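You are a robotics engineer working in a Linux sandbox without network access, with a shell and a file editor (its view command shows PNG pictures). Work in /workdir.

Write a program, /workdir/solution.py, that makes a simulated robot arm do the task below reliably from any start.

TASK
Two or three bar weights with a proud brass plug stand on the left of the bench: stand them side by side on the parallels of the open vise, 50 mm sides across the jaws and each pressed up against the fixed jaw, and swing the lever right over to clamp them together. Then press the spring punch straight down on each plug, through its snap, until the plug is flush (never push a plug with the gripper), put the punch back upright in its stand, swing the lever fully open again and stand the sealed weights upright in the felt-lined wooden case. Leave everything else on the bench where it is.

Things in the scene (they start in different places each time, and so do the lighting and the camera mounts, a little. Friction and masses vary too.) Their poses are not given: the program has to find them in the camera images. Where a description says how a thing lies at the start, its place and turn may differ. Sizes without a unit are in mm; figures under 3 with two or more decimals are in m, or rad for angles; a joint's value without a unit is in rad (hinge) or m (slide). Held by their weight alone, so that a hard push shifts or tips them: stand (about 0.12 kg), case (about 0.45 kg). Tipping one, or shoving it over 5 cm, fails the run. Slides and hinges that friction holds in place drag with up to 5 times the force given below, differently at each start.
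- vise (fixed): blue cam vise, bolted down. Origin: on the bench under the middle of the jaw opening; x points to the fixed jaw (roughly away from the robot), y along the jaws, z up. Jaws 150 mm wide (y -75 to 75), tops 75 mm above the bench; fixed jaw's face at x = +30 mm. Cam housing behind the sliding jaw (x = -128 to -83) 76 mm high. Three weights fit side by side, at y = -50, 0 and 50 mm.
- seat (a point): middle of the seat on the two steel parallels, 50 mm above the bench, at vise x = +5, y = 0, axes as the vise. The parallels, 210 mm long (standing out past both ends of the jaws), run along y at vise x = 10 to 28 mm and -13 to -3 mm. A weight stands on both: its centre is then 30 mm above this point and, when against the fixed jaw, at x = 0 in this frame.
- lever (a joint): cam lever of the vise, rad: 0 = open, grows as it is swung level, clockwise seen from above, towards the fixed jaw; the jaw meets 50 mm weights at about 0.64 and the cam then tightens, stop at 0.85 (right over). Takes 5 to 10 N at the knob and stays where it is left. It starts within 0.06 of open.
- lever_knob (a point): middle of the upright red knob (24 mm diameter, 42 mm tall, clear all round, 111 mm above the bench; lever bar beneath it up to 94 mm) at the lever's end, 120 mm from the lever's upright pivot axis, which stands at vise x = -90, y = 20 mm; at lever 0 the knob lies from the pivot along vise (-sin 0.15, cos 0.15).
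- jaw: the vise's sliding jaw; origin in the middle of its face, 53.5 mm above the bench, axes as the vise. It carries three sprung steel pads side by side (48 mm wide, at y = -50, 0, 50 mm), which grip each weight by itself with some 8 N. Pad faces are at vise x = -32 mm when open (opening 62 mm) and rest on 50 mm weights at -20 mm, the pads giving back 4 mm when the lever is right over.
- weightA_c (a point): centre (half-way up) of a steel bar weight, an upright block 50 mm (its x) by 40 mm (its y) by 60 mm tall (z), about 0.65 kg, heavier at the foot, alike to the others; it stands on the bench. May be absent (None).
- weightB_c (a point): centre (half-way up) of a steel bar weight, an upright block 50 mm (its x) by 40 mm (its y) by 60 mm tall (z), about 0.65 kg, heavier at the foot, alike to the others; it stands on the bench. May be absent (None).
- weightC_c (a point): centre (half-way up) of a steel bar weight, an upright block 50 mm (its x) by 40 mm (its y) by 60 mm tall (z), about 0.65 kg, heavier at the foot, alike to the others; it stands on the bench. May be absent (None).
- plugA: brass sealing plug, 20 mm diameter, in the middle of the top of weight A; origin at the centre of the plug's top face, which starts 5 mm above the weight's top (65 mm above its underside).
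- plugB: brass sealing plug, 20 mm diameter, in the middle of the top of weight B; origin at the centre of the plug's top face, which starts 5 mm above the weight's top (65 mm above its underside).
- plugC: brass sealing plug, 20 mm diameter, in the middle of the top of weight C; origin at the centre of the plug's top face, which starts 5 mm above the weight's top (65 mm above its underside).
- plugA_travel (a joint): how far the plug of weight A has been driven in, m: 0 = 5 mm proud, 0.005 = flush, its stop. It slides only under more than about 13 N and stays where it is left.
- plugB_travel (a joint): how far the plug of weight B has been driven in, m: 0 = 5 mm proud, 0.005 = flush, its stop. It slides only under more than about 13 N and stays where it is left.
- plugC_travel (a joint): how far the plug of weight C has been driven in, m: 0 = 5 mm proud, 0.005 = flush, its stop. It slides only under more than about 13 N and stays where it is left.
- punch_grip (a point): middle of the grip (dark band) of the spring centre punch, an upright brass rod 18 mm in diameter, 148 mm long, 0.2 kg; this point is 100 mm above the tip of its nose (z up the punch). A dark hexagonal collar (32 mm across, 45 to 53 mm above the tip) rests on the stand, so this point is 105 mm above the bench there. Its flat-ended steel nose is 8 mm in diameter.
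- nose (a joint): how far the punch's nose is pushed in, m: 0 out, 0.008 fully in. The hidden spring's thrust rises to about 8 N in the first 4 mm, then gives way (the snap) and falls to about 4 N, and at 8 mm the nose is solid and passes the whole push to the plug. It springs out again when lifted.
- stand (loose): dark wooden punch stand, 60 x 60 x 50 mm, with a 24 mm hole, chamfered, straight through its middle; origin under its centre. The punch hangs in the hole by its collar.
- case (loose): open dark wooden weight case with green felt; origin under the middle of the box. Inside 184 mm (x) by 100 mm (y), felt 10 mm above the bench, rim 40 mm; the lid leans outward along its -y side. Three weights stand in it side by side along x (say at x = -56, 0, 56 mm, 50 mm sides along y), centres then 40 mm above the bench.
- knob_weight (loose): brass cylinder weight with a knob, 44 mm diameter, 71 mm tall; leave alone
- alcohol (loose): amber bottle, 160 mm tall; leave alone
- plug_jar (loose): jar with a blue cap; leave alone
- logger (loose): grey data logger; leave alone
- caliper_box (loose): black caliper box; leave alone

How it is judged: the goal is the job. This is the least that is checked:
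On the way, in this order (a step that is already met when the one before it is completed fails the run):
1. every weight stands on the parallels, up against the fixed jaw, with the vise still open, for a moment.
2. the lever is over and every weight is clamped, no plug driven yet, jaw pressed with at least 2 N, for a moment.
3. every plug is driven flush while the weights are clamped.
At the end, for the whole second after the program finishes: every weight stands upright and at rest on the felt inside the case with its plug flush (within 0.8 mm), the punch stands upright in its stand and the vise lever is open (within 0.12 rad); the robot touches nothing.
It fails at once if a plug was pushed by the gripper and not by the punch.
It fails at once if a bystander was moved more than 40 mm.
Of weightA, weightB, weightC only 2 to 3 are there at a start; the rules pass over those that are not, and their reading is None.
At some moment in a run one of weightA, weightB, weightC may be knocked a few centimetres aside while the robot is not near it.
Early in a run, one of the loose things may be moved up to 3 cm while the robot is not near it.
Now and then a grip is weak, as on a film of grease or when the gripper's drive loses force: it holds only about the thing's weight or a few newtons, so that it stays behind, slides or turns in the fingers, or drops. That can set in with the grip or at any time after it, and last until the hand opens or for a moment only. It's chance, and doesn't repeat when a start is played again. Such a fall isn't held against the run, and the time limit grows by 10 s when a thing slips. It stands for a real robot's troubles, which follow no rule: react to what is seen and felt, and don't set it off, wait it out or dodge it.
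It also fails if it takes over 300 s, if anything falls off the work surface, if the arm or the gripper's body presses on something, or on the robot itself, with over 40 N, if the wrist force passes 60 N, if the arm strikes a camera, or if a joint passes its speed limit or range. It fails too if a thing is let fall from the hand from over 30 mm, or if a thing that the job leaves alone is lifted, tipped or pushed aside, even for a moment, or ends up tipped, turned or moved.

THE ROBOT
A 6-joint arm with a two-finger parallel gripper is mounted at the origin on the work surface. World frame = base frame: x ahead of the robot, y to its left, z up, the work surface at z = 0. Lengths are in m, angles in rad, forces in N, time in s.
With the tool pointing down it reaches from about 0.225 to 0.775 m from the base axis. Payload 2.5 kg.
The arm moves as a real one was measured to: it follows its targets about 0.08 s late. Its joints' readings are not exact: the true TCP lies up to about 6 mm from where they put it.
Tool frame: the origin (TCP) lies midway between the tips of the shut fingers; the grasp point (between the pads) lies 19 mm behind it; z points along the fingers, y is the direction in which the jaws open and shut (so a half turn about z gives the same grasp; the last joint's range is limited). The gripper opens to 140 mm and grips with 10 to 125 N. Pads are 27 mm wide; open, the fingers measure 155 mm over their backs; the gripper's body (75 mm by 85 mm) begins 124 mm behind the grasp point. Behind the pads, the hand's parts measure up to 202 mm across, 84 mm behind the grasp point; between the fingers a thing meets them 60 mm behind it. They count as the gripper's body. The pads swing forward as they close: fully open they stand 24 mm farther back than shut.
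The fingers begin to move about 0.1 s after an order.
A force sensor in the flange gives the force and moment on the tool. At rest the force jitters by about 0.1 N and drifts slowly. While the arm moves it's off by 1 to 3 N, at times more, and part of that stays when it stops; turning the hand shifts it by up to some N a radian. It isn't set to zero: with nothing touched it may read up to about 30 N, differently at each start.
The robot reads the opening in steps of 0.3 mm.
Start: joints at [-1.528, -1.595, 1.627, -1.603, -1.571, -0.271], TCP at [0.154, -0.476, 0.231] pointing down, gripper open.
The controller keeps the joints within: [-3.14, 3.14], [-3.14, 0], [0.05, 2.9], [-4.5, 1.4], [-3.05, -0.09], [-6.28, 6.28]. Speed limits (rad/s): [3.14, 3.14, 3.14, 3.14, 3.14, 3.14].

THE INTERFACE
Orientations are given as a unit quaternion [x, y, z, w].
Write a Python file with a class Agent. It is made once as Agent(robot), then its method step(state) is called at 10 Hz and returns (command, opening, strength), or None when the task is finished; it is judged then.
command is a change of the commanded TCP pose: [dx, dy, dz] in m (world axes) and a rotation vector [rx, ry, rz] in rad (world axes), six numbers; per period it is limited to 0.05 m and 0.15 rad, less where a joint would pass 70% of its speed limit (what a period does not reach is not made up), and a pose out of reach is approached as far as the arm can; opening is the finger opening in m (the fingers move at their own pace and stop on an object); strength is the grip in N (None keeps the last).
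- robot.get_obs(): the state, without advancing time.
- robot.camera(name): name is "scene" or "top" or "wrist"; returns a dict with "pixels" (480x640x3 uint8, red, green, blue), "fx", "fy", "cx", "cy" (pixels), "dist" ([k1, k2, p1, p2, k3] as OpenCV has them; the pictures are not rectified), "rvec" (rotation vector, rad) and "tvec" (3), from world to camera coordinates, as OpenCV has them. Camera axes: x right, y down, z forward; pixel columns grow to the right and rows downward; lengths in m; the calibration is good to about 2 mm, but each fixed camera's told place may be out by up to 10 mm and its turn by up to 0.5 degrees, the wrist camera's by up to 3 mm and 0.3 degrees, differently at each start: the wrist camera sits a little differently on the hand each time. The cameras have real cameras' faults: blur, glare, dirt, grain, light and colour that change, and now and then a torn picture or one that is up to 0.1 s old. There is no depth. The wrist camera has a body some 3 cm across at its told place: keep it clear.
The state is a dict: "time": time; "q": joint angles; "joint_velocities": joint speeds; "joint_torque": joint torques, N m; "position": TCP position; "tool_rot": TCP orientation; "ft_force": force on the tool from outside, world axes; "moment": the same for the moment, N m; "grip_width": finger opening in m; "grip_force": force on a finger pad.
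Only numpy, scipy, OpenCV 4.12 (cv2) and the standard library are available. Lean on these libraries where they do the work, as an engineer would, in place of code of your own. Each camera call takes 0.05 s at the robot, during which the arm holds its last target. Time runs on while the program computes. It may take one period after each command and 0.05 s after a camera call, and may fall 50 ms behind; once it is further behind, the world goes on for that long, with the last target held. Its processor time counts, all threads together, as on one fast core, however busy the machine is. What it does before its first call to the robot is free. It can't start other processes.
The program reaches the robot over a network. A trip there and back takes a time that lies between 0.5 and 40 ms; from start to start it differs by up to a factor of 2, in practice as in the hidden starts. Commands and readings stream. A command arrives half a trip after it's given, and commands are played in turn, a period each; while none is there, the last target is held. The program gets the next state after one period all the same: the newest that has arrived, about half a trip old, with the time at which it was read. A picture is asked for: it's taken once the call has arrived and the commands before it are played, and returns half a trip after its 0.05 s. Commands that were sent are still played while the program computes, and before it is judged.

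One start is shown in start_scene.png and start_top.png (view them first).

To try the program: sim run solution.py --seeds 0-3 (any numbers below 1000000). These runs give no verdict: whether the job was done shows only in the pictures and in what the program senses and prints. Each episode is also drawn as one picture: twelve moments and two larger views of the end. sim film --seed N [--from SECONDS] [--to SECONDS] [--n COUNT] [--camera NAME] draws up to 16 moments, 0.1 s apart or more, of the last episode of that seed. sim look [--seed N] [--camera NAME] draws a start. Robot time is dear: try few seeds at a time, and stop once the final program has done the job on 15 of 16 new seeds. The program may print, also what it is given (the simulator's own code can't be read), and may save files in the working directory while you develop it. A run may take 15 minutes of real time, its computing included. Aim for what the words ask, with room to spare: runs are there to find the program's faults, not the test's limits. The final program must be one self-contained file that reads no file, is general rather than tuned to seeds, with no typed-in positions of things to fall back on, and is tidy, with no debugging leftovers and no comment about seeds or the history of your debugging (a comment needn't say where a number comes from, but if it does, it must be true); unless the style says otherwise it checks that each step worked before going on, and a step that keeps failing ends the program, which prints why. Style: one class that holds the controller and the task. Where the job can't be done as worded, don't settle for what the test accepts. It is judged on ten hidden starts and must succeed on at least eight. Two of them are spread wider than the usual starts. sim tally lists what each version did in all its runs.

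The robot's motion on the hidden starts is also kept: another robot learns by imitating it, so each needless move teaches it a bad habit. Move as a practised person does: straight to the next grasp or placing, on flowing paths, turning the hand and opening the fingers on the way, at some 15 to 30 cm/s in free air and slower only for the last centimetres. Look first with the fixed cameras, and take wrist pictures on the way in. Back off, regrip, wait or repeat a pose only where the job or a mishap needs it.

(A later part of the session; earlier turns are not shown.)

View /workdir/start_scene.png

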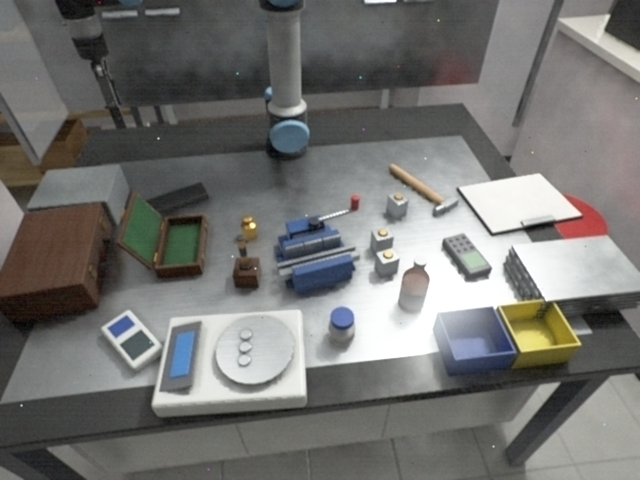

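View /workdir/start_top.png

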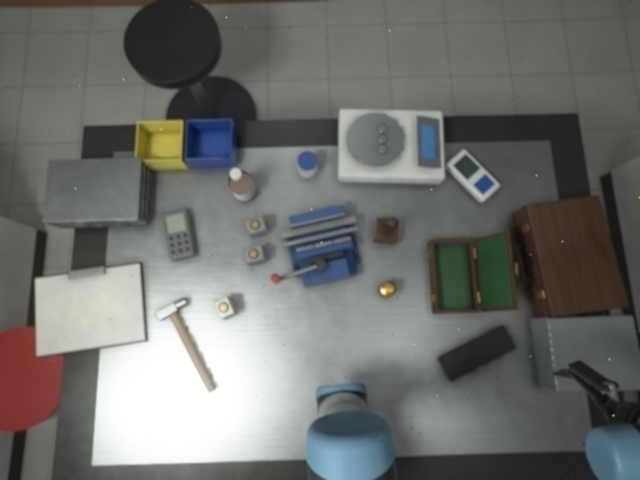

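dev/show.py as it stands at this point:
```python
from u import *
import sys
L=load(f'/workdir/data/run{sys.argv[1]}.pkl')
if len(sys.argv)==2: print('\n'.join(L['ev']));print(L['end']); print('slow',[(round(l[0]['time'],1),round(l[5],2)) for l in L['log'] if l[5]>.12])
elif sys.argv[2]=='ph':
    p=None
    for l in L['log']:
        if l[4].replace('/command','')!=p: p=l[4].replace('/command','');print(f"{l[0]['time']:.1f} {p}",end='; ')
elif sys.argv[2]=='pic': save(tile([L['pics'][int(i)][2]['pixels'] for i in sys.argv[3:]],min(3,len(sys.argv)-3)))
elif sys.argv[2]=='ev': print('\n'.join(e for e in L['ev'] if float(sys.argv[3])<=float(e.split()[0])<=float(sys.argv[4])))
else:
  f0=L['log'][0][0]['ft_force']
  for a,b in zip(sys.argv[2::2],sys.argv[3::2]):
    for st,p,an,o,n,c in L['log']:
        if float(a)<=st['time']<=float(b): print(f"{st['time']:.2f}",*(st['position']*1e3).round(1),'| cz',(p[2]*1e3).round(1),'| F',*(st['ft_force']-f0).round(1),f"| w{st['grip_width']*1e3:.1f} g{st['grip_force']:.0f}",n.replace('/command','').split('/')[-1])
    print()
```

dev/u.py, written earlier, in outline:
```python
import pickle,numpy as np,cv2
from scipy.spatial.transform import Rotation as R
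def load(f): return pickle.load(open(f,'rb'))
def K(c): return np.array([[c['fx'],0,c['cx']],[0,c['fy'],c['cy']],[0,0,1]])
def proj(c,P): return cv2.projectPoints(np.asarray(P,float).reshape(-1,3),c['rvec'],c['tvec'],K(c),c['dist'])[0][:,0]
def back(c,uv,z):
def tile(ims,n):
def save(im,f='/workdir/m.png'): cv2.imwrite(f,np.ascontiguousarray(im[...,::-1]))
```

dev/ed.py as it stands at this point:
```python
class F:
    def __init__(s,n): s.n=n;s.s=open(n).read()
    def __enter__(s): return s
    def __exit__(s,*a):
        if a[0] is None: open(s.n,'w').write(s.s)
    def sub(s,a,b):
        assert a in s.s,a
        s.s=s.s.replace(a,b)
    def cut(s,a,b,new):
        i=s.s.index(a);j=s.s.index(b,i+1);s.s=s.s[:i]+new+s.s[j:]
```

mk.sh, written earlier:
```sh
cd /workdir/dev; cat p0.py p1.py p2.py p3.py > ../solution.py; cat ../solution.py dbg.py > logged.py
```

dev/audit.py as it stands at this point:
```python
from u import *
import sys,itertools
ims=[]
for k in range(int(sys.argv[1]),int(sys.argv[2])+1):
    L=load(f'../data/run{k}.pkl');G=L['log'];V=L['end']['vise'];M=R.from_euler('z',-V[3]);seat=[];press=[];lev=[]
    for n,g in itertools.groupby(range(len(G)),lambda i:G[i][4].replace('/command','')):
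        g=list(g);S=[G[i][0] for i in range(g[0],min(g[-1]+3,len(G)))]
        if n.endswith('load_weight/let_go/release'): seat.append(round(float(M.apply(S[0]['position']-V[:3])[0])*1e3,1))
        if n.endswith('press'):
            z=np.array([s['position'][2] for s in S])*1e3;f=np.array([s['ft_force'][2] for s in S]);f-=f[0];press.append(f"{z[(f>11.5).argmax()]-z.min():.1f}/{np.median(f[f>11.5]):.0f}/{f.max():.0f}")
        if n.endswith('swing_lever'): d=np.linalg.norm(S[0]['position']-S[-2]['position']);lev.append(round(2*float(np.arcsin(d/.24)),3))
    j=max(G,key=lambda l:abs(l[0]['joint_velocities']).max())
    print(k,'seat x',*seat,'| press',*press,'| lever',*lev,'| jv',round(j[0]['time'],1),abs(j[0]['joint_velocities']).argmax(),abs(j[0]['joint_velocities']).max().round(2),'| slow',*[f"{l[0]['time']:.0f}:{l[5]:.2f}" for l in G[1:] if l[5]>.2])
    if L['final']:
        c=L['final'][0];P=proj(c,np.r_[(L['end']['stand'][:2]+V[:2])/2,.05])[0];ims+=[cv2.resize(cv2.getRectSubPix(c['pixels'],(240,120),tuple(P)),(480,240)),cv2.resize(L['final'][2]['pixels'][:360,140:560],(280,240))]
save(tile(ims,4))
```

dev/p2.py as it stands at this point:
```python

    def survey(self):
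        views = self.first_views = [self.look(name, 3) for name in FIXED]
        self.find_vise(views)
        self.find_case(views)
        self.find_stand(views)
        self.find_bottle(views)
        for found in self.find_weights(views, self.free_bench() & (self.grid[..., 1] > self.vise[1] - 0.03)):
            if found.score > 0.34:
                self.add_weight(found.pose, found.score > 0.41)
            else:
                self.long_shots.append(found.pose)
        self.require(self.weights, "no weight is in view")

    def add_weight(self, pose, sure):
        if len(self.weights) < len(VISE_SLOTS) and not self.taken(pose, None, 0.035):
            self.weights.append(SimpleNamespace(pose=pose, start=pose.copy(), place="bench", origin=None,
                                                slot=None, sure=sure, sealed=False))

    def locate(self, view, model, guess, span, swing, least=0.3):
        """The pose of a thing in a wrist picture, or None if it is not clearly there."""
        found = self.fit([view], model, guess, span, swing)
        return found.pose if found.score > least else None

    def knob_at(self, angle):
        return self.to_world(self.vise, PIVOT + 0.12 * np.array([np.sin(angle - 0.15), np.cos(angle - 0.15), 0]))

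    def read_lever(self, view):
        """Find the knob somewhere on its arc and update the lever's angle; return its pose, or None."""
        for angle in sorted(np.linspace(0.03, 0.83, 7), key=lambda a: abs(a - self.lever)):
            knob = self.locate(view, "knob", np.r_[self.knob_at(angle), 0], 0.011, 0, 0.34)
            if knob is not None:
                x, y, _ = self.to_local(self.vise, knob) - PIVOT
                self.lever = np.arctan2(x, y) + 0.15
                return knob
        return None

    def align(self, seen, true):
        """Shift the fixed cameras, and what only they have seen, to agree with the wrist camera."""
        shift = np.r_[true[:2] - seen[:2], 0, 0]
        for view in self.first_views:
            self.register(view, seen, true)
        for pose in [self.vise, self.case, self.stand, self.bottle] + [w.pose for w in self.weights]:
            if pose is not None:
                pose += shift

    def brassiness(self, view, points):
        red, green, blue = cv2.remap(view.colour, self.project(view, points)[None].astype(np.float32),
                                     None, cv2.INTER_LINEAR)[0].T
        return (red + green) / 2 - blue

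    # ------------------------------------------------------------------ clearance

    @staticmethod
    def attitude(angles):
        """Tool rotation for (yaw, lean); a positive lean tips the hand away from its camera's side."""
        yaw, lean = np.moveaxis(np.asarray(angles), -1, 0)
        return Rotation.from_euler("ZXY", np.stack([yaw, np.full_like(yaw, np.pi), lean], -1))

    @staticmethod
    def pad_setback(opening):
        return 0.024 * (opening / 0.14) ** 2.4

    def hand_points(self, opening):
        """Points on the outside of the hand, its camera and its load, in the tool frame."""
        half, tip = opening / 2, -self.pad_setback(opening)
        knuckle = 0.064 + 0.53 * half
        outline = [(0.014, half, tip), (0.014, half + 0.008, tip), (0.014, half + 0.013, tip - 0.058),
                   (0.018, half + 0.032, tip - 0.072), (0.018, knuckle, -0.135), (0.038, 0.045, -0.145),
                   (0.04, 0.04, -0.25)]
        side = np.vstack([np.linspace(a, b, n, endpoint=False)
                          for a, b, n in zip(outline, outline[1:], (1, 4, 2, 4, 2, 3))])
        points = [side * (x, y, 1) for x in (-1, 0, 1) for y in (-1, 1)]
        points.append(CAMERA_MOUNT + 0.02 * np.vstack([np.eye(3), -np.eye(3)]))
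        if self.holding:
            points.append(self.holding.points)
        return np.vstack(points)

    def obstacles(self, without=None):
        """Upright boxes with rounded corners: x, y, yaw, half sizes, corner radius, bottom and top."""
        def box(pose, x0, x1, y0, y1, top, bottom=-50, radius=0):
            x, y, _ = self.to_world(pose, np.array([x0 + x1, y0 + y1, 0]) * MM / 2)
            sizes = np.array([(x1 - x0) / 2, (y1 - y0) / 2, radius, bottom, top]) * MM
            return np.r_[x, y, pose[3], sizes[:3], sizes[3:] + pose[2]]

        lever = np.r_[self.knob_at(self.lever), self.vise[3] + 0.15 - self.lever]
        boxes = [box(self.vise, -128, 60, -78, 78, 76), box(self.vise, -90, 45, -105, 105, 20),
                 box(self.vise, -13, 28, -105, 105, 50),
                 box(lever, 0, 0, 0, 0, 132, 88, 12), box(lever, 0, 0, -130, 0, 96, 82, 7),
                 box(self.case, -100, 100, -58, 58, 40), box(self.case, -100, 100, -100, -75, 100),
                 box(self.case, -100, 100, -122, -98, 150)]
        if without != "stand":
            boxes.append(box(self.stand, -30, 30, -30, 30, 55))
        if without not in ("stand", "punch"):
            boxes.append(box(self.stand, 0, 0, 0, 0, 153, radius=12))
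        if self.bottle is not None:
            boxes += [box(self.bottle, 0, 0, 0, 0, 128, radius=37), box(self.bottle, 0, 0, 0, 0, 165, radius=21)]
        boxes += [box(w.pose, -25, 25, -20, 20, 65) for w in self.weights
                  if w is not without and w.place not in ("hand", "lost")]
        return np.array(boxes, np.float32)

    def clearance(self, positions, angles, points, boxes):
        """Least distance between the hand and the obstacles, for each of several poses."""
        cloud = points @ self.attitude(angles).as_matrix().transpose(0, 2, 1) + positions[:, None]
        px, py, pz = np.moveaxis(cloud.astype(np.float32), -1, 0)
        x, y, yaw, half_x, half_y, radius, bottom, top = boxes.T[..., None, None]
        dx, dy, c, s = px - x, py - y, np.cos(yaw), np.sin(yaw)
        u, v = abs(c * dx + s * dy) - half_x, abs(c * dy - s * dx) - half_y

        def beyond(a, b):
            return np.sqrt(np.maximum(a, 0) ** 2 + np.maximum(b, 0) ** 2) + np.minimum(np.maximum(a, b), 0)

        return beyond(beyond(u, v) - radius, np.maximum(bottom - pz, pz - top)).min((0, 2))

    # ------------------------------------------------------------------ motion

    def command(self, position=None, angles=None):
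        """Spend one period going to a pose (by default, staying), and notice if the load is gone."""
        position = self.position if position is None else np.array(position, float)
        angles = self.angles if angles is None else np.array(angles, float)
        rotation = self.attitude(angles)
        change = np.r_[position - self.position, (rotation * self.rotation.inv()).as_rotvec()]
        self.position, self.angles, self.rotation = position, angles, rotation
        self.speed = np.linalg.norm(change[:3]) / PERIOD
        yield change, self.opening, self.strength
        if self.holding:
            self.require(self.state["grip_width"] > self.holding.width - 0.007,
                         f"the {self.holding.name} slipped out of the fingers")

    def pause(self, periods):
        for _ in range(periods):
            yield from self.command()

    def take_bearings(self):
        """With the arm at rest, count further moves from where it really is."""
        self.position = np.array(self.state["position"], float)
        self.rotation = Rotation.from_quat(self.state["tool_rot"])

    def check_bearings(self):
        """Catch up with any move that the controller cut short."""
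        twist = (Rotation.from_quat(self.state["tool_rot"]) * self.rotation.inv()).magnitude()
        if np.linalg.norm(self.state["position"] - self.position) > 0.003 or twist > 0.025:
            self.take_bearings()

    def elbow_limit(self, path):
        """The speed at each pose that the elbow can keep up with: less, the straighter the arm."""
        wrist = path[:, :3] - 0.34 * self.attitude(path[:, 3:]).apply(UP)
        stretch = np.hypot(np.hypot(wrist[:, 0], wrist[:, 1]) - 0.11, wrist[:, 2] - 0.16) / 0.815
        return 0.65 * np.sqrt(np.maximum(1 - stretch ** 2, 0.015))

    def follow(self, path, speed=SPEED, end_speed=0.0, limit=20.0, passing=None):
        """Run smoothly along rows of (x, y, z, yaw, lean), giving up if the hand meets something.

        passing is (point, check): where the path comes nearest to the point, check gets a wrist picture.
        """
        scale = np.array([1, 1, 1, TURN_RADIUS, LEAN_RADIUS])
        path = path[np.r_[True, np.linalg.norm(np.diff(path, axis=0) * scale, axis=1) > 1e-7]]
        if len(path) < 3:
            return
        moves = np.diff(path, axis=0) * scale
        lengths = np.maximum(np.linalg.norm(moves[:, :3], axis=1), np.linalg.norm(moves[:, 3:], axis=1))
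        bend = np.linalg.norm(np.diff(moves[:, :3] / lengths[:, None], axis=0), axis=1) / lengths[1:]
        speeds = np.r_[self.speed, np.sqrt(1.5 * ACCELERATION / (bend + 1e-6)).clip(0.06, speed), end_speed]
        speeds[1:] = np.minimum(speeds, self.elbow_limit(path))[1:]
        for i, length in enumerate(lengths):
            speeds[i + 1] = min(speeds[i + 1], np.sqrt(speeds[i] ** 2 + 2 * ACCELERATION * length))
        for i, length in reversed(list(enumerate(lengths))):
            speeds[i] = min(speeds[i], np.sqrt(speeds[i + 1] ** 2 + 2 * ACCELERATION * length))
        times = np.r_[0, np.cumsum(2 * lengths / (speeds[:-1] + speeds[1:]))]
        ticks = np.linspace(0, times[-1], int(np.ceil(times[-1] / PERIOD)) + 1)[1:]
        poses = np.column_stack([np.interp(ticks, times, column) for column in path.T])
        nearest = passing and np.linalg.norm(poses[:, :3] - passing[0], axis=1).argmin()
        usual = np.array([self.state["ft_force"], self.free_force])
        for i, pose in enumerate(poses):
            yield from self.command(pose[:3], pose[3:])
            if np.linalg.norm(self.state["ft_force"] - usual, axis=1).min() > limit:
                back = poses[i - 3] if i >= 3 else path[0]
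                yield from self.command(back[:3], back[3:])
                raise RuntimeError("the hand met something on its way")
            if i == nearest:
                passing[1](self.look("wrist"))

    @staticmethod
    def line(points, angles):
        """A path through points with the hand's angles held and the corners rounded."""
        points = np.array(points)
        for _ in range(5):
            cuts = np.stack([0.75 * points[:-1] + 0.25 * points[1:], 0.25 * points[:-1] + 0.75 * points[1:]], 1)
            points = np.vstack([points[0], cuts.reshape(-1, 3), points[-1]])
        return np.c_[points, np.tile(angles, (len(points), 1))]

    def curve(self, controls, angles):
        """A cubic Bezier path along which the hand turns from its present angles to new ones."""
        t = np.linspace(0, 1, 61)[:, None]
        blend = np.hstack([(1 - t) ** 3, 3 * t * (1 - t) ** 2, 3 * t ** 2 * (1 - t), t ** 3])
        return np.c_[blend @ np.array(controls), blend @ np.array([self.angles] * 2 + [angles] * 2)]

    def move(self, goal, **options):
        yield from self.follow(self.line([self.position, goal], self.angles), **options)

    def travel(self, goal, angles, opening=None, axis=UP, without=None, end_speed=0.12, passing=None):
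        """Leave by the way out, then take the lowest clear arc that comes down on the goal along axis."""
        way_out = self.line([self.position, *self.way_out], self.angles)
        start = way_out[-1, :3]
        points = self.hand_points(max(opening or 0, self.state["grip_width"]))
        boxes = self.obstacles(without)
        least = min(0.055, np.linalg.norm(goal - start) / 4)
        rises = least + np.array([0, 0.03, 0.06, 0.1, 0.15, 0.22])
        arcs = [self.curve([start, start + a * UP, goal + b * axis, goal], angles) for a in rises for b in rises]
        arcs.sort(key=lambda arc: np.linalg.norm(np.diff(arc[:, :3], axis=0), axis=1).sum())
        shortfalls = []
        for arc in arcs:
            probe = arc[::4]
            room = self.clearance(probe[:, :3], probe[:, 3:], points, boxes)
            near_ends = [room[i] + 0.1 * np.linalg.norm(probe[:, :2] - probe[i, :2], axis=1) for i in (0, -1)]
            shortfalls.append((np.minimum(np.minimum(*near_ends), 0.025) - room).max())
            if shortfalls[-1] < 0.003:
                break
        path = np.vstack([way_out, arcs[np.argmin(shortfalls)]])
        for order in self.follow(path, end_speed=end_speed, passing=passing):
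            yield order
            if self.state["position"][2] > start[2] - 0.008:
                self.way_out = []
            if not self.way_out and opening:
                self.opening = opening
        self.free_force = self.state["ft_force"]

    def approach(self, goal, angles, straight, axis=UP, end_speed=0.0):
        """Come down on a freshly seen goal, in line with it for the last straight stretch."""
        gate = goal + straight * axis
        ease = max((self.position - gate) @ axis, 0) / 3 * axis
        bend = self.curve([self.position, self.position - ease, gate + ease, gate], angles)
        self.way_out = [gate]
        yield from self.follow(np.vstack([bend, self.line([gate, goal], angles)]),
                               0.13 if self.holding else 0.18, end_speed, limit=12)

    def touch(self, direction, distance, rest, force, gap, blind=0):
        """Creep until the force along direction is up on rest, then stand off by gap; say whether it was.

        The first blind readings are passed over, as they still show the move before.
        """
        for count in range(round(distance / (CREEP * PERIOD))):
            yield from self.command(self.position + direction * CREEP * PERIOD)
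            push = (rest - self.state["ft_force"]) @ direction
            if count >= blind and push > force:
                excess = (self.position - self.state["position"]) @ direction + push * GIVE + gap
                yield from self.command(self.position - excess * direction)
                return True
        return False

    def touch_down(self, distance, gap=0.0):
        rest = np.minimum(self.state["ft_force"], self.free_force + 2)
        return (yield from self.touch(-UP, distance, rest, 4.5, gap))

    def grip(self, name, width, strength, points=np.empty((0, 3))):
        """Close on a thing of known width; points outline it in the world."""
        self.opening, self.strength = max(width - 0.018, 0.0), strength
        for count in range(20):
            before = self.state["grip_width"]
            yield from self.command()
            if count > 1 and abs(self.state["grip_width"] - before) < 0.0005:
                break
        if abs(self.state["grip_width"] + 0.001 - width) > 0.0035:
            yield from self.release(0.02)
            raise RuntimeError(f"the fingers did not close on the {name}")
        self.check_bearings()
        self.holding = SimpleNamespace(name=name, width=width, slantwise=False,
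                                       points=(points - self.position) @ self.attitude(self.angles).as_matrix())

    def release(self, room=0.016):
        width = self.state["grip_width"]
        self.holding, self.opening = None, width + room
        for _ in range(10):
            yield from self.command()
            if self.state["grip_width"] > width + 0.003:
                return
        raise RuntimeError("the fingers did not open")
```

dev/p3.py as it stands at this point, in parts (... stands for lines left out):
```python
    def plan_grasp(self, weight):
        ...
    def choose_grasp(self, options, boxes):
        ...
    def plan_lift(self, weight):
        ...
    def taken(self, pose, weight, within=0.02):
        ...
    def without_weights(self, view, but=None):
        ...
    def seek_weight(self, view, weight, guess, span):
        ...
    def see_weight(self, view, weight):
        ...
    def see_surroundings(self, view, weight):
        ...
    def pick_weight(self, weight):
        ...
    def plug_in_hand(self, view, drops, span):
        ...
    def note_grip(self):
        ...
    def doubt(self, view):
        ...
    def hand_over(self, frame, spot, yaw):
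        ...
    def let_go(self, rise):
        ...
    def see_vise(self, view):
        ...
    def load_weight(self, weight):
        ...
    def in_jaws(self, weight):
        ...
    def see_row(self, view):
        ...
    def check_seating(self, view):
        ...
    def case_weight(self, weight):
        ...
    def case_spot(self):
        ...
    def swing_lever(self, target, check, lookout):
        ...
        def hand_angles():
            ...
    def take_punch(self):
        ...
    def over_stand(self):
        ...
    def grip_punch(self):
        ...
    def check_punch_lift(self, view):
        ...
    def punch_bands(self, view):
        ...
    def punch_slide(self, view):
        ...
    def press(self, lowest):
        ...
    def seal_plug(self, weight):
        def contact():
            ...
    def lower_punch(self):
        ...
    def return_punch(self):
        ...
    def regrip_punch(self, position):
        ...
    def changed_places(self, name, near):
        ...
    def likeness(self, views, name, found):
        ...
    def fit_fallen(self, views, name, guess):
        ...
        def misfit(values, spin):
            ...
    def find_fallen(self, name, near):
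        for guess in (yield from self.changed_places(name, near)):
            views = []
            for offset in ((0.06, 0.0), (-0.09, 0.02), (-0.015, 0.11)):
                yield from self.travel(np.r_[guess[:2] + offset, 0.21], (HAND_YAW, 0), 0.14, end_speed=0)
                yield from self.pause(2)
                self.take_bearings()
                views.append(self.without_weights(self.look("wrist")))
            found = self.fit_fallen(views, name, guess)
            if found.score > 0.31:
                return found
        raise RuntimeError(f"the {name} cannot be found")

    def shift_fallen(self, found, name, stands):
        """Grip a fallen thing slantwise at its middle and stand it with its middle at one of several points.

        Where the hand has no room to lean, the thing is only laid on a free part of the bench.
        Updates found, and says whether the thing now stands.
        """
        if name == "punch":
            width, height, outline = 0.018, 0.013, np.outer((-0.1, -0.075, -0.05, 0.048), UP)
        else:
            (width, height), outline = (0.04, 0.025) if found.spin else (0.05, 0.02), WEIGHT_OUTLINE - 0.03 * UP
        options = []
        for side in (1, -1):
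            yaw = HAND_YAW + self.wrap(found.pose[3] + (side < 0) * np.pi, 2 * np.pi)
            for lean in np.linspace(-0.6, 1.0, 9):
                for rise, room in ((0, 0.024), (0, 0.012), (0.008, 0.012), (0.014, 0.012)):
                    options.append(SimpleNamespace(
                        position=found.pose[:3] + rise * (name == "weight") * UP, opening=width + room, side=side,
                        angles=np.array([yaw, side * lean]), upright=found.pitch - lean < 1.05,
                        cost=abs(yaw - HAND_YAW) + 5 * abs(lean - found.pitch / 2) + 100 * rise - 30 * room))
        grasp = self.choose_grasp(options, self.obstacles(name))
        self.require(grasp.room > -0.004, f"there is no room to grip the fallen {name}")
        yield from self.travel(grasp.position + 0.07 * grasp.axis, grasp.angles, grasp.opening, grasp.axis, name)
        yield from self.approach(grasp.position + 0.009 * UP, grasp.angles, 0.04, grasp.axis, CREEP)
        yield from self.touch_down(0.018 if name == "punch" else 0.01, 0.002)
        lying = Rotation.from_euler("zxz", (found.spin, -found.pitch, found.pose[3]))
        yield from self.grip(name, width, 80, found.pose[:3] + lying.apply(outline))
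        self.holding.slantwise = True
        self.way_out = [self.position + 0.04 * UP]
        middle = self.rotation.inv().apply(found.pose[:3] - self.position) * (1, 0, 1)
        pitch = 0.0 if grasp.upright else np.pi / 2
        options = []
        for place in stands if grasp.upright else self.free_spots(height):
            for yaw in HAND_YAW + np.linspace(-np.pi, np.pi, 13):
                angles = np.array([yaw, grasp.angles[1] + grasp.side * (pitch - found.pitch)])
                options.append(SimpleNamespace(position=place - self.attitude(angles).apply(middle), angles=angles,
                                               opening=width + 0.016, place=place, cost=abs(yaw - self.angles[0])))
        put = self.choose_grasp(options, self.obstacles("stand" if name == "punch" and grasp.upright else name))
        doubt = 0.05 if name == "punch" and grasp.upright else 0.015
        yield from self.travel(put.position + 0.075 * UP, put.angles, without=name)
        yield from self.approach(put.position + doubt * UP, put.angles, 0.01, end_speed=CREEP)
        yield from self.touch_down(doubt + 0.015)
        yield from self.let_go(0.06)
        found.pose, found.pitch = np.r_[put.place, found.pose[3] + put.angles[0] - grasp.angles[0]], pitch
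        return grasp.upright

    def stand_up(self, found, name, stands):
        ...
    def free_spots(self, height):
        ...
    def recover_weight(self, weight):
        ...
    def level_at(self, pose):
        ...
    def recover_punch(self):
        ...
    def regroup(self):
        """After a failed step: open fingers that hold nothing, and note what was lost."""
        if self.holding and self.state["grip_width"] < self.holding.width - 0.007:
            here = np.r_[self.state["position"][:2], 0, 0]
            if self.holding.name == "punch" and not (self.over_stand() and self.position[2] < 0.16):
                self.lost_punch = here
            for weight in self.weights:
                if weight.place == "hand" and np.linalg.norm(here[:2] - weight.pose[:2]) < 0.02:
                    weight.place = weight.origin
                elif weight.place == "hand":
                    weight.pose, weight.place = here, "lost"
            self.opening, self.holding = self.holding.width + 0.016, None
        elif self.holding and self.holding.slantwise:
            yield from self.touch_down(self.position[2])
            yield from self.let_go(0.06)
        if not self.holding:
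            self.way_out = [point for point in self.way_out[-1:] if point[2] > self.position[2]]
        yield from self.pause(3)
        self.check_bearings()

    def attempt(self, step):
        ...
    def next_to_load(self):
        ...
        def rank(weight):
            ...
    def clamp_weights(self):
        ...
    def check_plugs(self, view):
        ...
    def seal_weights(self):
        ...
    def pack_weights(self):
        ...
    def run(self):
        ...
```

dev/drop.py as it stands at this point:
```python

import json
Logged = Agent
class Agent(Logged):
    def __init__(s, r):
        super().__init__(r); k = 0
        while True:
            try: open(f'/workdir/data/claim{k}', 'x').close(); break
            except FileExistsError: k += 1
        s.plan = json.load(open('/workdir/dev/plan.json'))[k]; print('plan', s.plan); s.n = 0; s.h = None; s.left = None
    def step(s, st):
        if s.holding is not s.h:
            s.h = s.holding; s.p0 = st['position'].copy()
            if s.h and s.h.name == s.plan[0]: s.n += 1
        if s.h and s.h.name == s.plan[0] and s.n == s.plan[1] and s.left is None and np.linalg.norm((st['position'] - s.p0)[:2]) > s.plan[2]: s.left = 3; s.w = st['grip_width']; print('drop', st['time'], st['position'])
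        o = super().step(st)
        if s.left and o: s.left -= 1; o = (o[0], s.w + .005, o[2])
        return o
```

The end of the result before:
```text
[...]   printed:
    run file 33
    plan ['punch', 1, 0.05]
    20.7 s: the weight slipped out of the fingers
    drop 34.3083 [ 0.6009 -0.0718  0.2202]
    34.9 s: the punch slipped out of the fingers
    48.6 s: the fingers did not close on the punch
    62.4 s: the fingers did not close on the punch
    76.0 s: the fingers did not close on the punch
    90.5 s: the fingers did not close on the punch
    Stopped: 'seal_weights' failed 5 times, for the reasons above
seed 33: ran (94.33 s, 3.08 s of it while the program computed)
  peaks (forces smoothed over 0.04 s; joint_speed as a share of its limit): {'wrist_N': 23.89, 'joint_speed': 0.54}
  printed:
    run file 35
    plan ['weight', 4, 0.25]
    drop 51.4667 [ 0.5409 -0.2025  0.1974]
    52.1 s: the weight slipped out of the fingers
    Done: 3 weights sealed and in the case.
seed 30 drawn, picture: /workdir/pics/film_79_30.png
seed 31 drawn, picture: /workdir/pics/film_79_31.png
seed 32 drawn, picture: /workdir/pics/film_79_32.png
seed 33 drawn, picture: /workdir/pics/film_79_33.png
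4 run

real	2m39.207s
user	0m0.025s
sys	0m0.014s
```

```bash
cd /workdir/dev; for k in 34 33; do python3 show.py $k | grep -e fallen -e choice | sed 's/np.float..//g;s/array//g;s/namespace//;s/\(\.[0-9][0-9][0-9][0-9]\)[0-9]*/\1/g' | head -11; echo; done; python3 show.py 33 47.2 48.7; python3 -c "
from u import *
ims=[]
for k in (34,33):
  L=load(f'../data/run{k}.pkl');I=[int(e.split()[2]) for e in L['ev'] if 'fallen' in e];ims+=[L['pics'][j-2][2]['pixels'] for j in I[:3]]
save(tile(ims,3))"
```

View /workdir/m.png

```text
18.3 fallen 17 [0.69 0.12 0.   0.  ] (pose=([ 0.6606,  0.0973,  0.0279, -0.844 ]), score=(0.3383), share=(1.0), spin=1.5707, pitch=(1.5324)) 2.0063
18.3 choice (position=([0.6606, 0.0973, 0.0279]), opening=0.064, side=1, angles=([-2.4148,  0.2   ]), upright=np.False_, cost=(2.9550), axis=([0.1485, 0.132 , 0.9801]), room=(0.0544))
22.4 choice (position=([0.5829, 0.3434, 0.0235]), angles=([-2.618 ,  0.2384]), opening=0.056, place=([0.5829, 0.3434, 0.025 ]), cost=(0.2031), axis=([0.2045, 0.1181, 0.9717]), room=(0.0541))
25.7 choice (position=([0.5829, 0.3434, 0.025 ]), opening=0.064, side=1, angles=([-2.618,  0.2  ]), upright=np.False_, cost=(3.2541), axis=([0.1721, 0.0993, 0.9801]), room=(0.0548))
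28.2 choice (position=([0.5829, 0.3434, 0.0235]), angles=([-2.618,  0.2  ]), opening=0.056, place=([0.5829, 0.3434, 0.025 ]), cost=(0.0), axis=([0.1721, 0.0993, 0.9801]), room=(0.0561))
43.6 fallen 27 [0.565 0.32  0.    0.   ] (pose=([ 0.5826,  0.3438,  0.0215, -1.0557]), score=(0.3572), share=(0.9941), spin=1.5707, pitch=(1.6012)) 1.2333
43.6 choice (position=([0.5826, 0.3438, 0.0215]), opening=0.064, side=1, angles=([-2.6265,  0.2   ]), upright=np.False_, cost=(3.3388), axis=([0.1729, 0.0979, 0.9801]), room=(0.0539))
47.7 choice (position=([0.583 , 0.3434, 0.0235]), angles=([-2.618 ,  0.1695]), opening=0.056, place=([0.5829, 0.3434, 0.025 ]), cost=(0.0084), axis=([0.1461, 0.0843, 0.9857]), room=(0.0579))
50.3 choice (position=([0.5829, 0.3434, 0.025 ]), opening=0.064, side=1, angles=([-2.618,  0.2  ]), upright=np.False_, cost=(3.2541), axis=([0.1721, 0.0993, 0.9801]), room=(0.0548))
52.8 choice (position=([0.5829, 0.3434, 0.0235]), angles=([-2.618,  0.2  ]), opening=0.056, place=([0.5829, 0.3434, 0.025 ]), cost=(0.0), axis=([0.1721, 0.0993, 0.9801]), room=(0.0561))
67.9 fallen 37 [0.445 0.315 0.    0.   ] (pose=([0.4325, 0.32  , 0.0262, 2.6218]), score=(0.3866), share=(1.0), spin=1.5707, pitch=(-0.0658)) 1.2446

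43.2 fallen 33 [ 0.55  -0.175  0.     0.   ] (pose=([ 0.5037, -0.1612,  0.0113,  1.2013]), score=(0.4474), share=(1.0), spin=0, pitch=(1.6730)) 1.7151
43.2 choice (position=([ 0.5037, -0.1612,  0.0113]), opening=0.03, side=1, angles=([-0.3695,  0.4   ]), upright=np.False_, cost=(4.9444), axis=([-0.3631,  0.1406,  0.9211]), room=(0.0063))
57.0 fallen 42 [ 0.5475 -0.175   0.      0.    ] (pose=([ 0.5038, -0.1605,  0.0106,  1.1976]), score=(0.4417), share=(1.0), spin=0, pitch=(1.6660)) 1.7392
57.0 choice (position=([ 0.5038, -0.1605,  0.0106]), opening=0.03, side=1, angles=([-0.3732,  0.4   ]), upright=np.False_, cost=(5.6954), axis=([-0.3626,  0.142 ,  0.9211]), room=(0.0053))
70.8 fallen 51 [ 0.5475 -0.175   0.      0.    ] (pose=([ 0.5044, -0.1599,  0.0117,  1.1793]), score=(0.4477), share=(1.0), spin=0, pitch=(1.6751)) 2.0503
70.8 choice (position=([ 0.5044, -0.1599,  0.0117]), opening=0.03, side=1, angles=([-0.3915,  0.2   ]), upright=np.False_, cost=(6.1704), axis=([-0.1836,  0.0758,  0.9801]), room=(0.0059))
84.4 fallen 60 [ 0.55  -0.175  0.     0.   ] (pose=([ 0.5049, -0.1592,  0.012 ,  1.172 ]), score=(0.4427), share=(1.0), spin=0, pitch=(1.6776)) 2.6716
84.4 choice (position=([ 0.5049, -0.1592,  0.012 ]), opening=0.03, side=1, angles=([-0.3988,  0.2   ]), upright=np.False_, cost=(6.4779), axis=([-0.1831,  0.0771,  0.9801]), room=(0.0055))

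47.23 503.7 -161.2 17.2 | cz 14.3 | F 0.0 0.1 0.4 | w30.0 g0 touch
47.33 503.7 -161.2 15.7 | cz 12.8 | F 1.1 -0.1 1.1 | w30.0 g0 touch
47.42 503.7 -161.2 14.2 | cz 11.3 | F -0.1 -0.1 0.8 | w30.0 g0 touch
47.52 503.7 -161.3 12.7 | cz 9.8 | F 0.8 0.9 0.9 | w30.0 g0 touch
47.62 503.7 -161.2 11.2 | cz 8.3 | F 0.3 0.6 1.3 | w30.0 g0 touch
47.73 503.7 -161.2 9.7 | cz 6.8 | F 0.6 0.4 1.1 | w30.0 g0 touch
47.83 503.7 -161.3 8.2 | cz 5.3 | F 0.0 0.9 0.4 | w30.0 g0 touch
47.92 504.0 -161.5 7.4 | cz 10.5 | F -22.6 11.9 36.6 | w30.0 g18 touch
48.02 503.9 -161.4 7.7 | cz 10.5 | F -12.6 7.2 19.5 | w30.0 g10 grip
48.12 503.8 -161.3 10.2 | cz 10.5 | F 0.4 -0.4 1.0 | w30.0 g0 grip
48.23 503.9 -161.4 10.7 | cz 10.5 | F -0.1 0.6 6.5 | w13.3 g63 grip
48.33 504.1 -161.5 11.0 | cz 10.5 | F 0.5 -0.1 2.9 | w12.2 g81 grip
48.42 504.1 -161.5 10.9 | cz 10.5 | F 0.7 -0.3 3.2 | w12.2 g81 release
48.52 504.1 -161.5 10.9 | cz 10.5 | F 0.5 -0.2 3.3 | w12.2 g81 release
48.62 503.7 -161.3 10.5 | cz 10.5 | F 0.7 0.2 0.0 | w30.0 g0 pause
```

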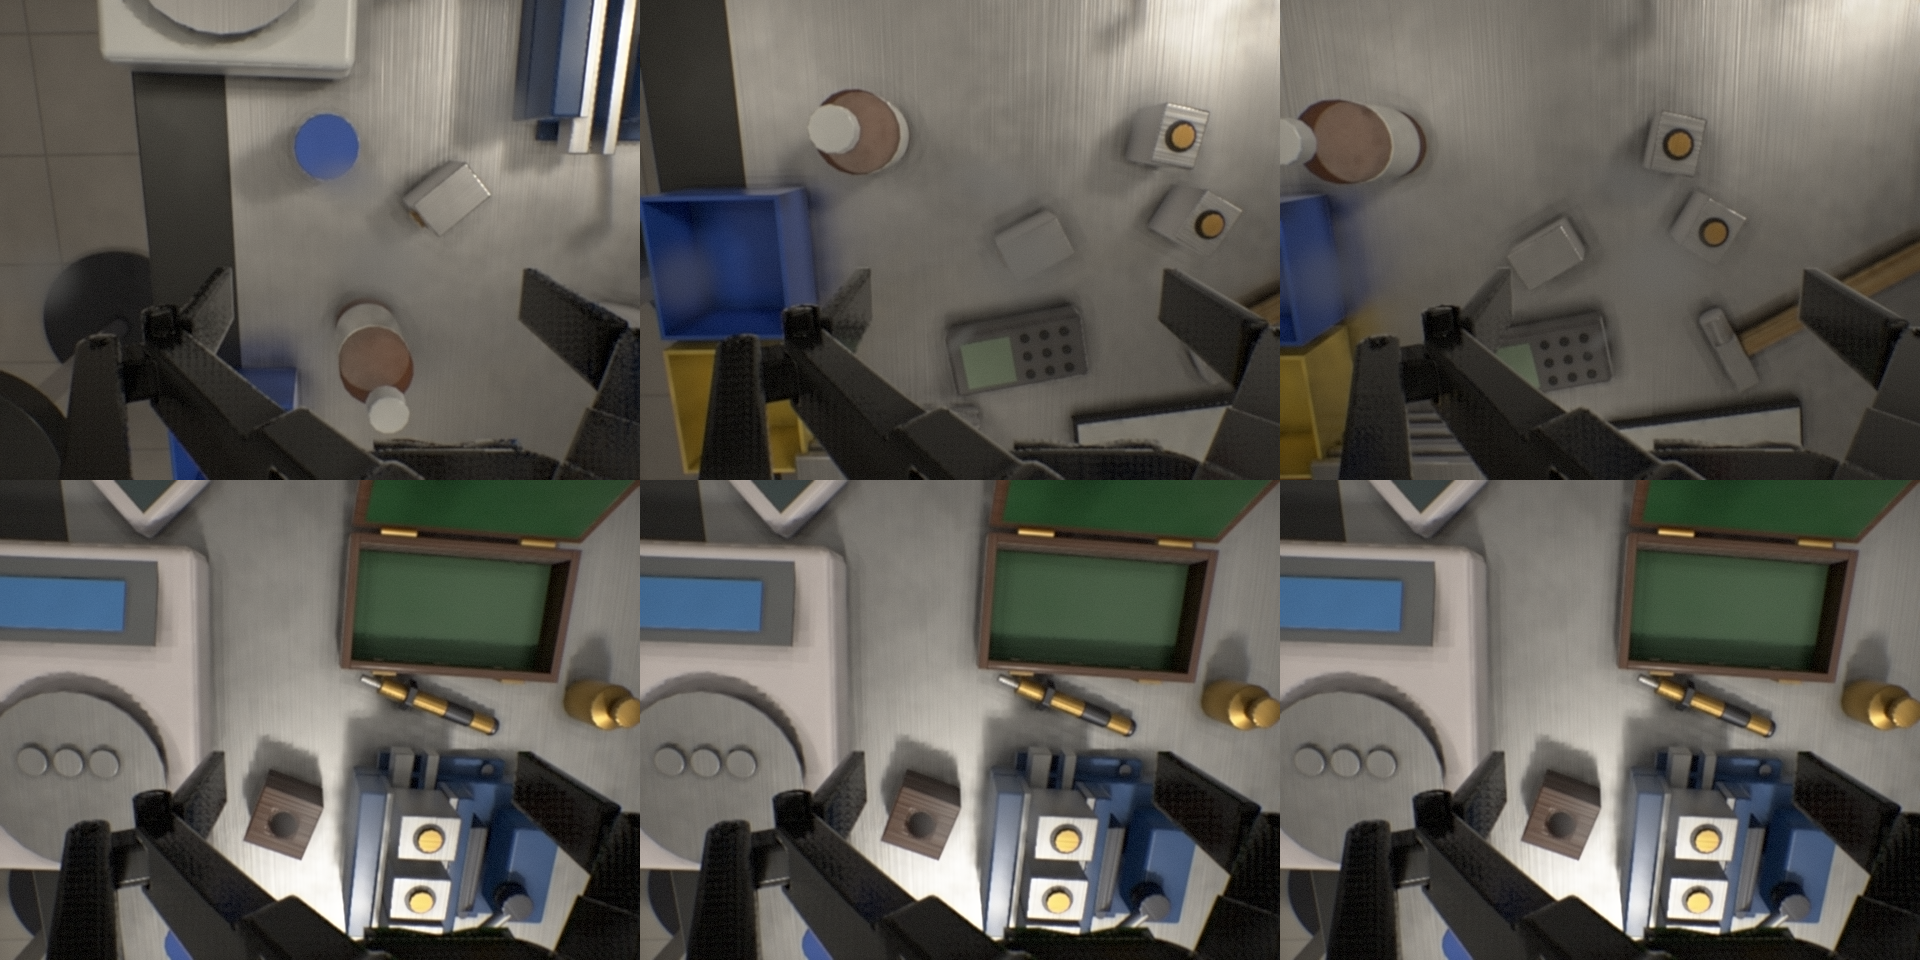

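```bash
cd /workdir/dev; python3 - <<'E'
from ed import F
with F('p2.py') as f:
    f.sub("gap, blind=0):","gap, blind=0, speed=CREEP):")
    f.sub("distance / (CREEP * PERIOD)","distance / (speed * PERIOD)")
    f.sub("direction * CREEP * PERIOD","direction * speed * PERIOD")
    f.sub("def touch_down(self, distance, gap=0.0)","def touch_down(self, distance, gap=0.0, speed=CREEP)")
    f.sub("rest, 4.5, gap))","rest, 4.5, gap, speed=speed))")
    f.sub("points=np.empty((0, 3))):","points=np.empty((0, 3)), slantwise=False):")
    f.sub('''        if abs(self.state["grip_width"] + 0.001 - width) > 0.0035:''','''        if not -0.0025 < width - self.state["grip_width"] < (0.008 if slantwise else 0.0045):''')
    f.sub("width=width, slantwise=False","width=self.state[\"grip_width\"], slantwise=slantwise")
    f.cut('''        if self.holding:
            self.require(self.state["grip''',"    def pause",'''        if self.load_gone():
            raise RuntimeError(f"the {self.holding.name} slipped out of the fingers")

    def load_gone(self):
        return self.holding and self.state["grip_width"] < self.holding.width - 0.007

''')
with F('p3.py') as f:
    f.sub('if self.holding and self.state["grip_width"] < self.holding.width - 0.007:','if self.load_gone():')
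    f.cut("        yield from self.approach(grasp.position + 0.009","        lying =",'''        yield from self.approach(grasp.position + 0.007 * UP, grasp.angles, 0.04, grasp.axis)
        yield from self.touch_down(0.02 if name == "punch" else 0.009, 0.0005, CREEP / 3)
''')
    f.sub('''80, found.pose[:3] + lying.apply(outline))
        self.holding.slantwise = True
''','''60, found.pose[:3] + lying.apply(outline), slantwise=True)
''')
    f.cut("                for rise, room in","        grasp = self.choose",'''                upright = found.pitch - lean < 1.1
                cost = abs(yaw - HAND_YAW) + 5 * abs(lean - found.pitch / 2) + 3 * (not upright)
                for rise, room in ((0, 0.024), (0, 0.012), (0.008, 0.012), (0.014, 0.012)):
                    options.append(SimpleNamespace(
                        position=found.pose[:3] + rise * (name == "weight") * UP, angles=np.array([yaw, side * lean]),
                        opening=width + room, side=side, upright=upright, cost=cost + 100 * rise - 30 * room))
''')
    f.sub('''                options.append(SimpleNamespace(position=place -''','''                cost = abs(yaw - self.angles[0])
                if not grasp.upright:       # lay it square to the arm, where the hand can lean either way
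                    heading = found.pose[3] + yaw - grasp.angles[0]
                    cost += 5 * abs(self.wrap(heading - np.arctan2(place[1], place[0]), 2 * np.pi))
                options.append(SimpleNamespace(position=place -''')
    f.sub("place=place, cost=abs(yaw - self.angles[0])))","place=place, cost=cost))")
    f.sub('''                views.append(self.without_weights(self.look("wrist")))
            found = self.fit_fallen(views, name, guess)
''','''                views.append(self.look("wrist"))
            for weight in self.weights:
                if weight.place != "lost":
                    other = self.fit(views, "weight", weight.pose, 0.04, np.pi / 2)
                    weight.pose = other.pose if other.score > 0.4 else weight.pose
            found = self.fit_fallen([self.without_weights(view) for view in views], name, guess)
''')
E
sh mk.sh; cd ..; for a in '31 ["weight",1,0.12]' '32 ["punch",1,0.05]' '20 ["punch",1,0.03]' '21 ["punch",1,0.08]'; do set -- $a; python3 - "$1" "$2" <<'E'
import sys,re
s=open('/workdir/dev/dropping.py').read().replace("json.load(open('/workdir/dev/plan.json'))[k]",sys.argv[2]);open(f'/workdir/dev/d{sys.argv[1]}.py','w').write(s)
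E
sim run dev/d$1.py --seeds $1; done
```

```text
seed 31: ran (64.39 s, 1.35 s of it while the program computed)
  peaks (forces smoothed over 0.04 s; joint_speed as a share of its limit): {'wrist_N': 15.31, 'joint_speed': 0.51}
  printed:
    run file 36
    plan ['weight', 1, 0.12]
    drop 6.775 [0.5597 0.2058 0.1414]
    7.3 s: the weight slipped out of the fingers
    61.7 s: the lever's knob is not in the wrist picture
    62.1 s: the lever's knob is not in the wrist picture
    62.5 s: the lever's knob is not in the wrist picture
    62.8 s: the lever's knob is not in the wrist picture
    Stopped: 'clamp_weights' failed 5 times, for the reasons above
seed 31 drawn, picture: /workdir/pics/film_80_31.png
1 run
seed 32: ran (69.5 s, 0.57 s of it while the program computed)
  peaks (forces smoothed over 0.04 s; joint_speed as a share of its limit): {'wrist_N': 24.9, 'joint_speed': 0.52}
  printed:
    run file 37
    plan ['punch', 1, 0.05]
    31.0 s: the punch slides in the fingers
    Done: 3 weights sealed and in the case.
seed 32 drawn, picture: /workdir/pics/film_81_32.png
1 run
seed 20: ran (128.57 s, 7.55 s of it while the program computed)
  peaks (forces smoothed over 0.04 s; joint_speed as a share of its limit): {'wrist_N': 26.05, 'joint_speed': 0.48}
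  printed:
    run file 38
    plan ['punch', 1, 0.03]
    drop 31.1917 [ 0.4434 -0.1673  0.2053]
    31.7 s: the punch slipped out of the fingers
    65.6 s: the fingers did not close on the punch
    Done: 3 weights sealed and in the case.
seed 20 drawn, picture: /workdir/pics/film_82_20.png
1 run
seed 21: ran (112.49 s, 12.75 s of it while the program computed)
  peaks (forces smoothed over 0.04 s; joint_speed as a share of its limit): {'wrist_N': 37.66, 'joint_speed': 0.36}
  printed:
    run file 39
    plan ['punch', 1, 0.08]
    drop 30.9833 [ 0.5657 -0.1169  0.2314]
    31.6 s: the punch slipped out of the fingers
    Done: 3 weights sealed and in the case.
seed 21 drawn, picture: /workdir/pics/film_83_21.png
1 run
```

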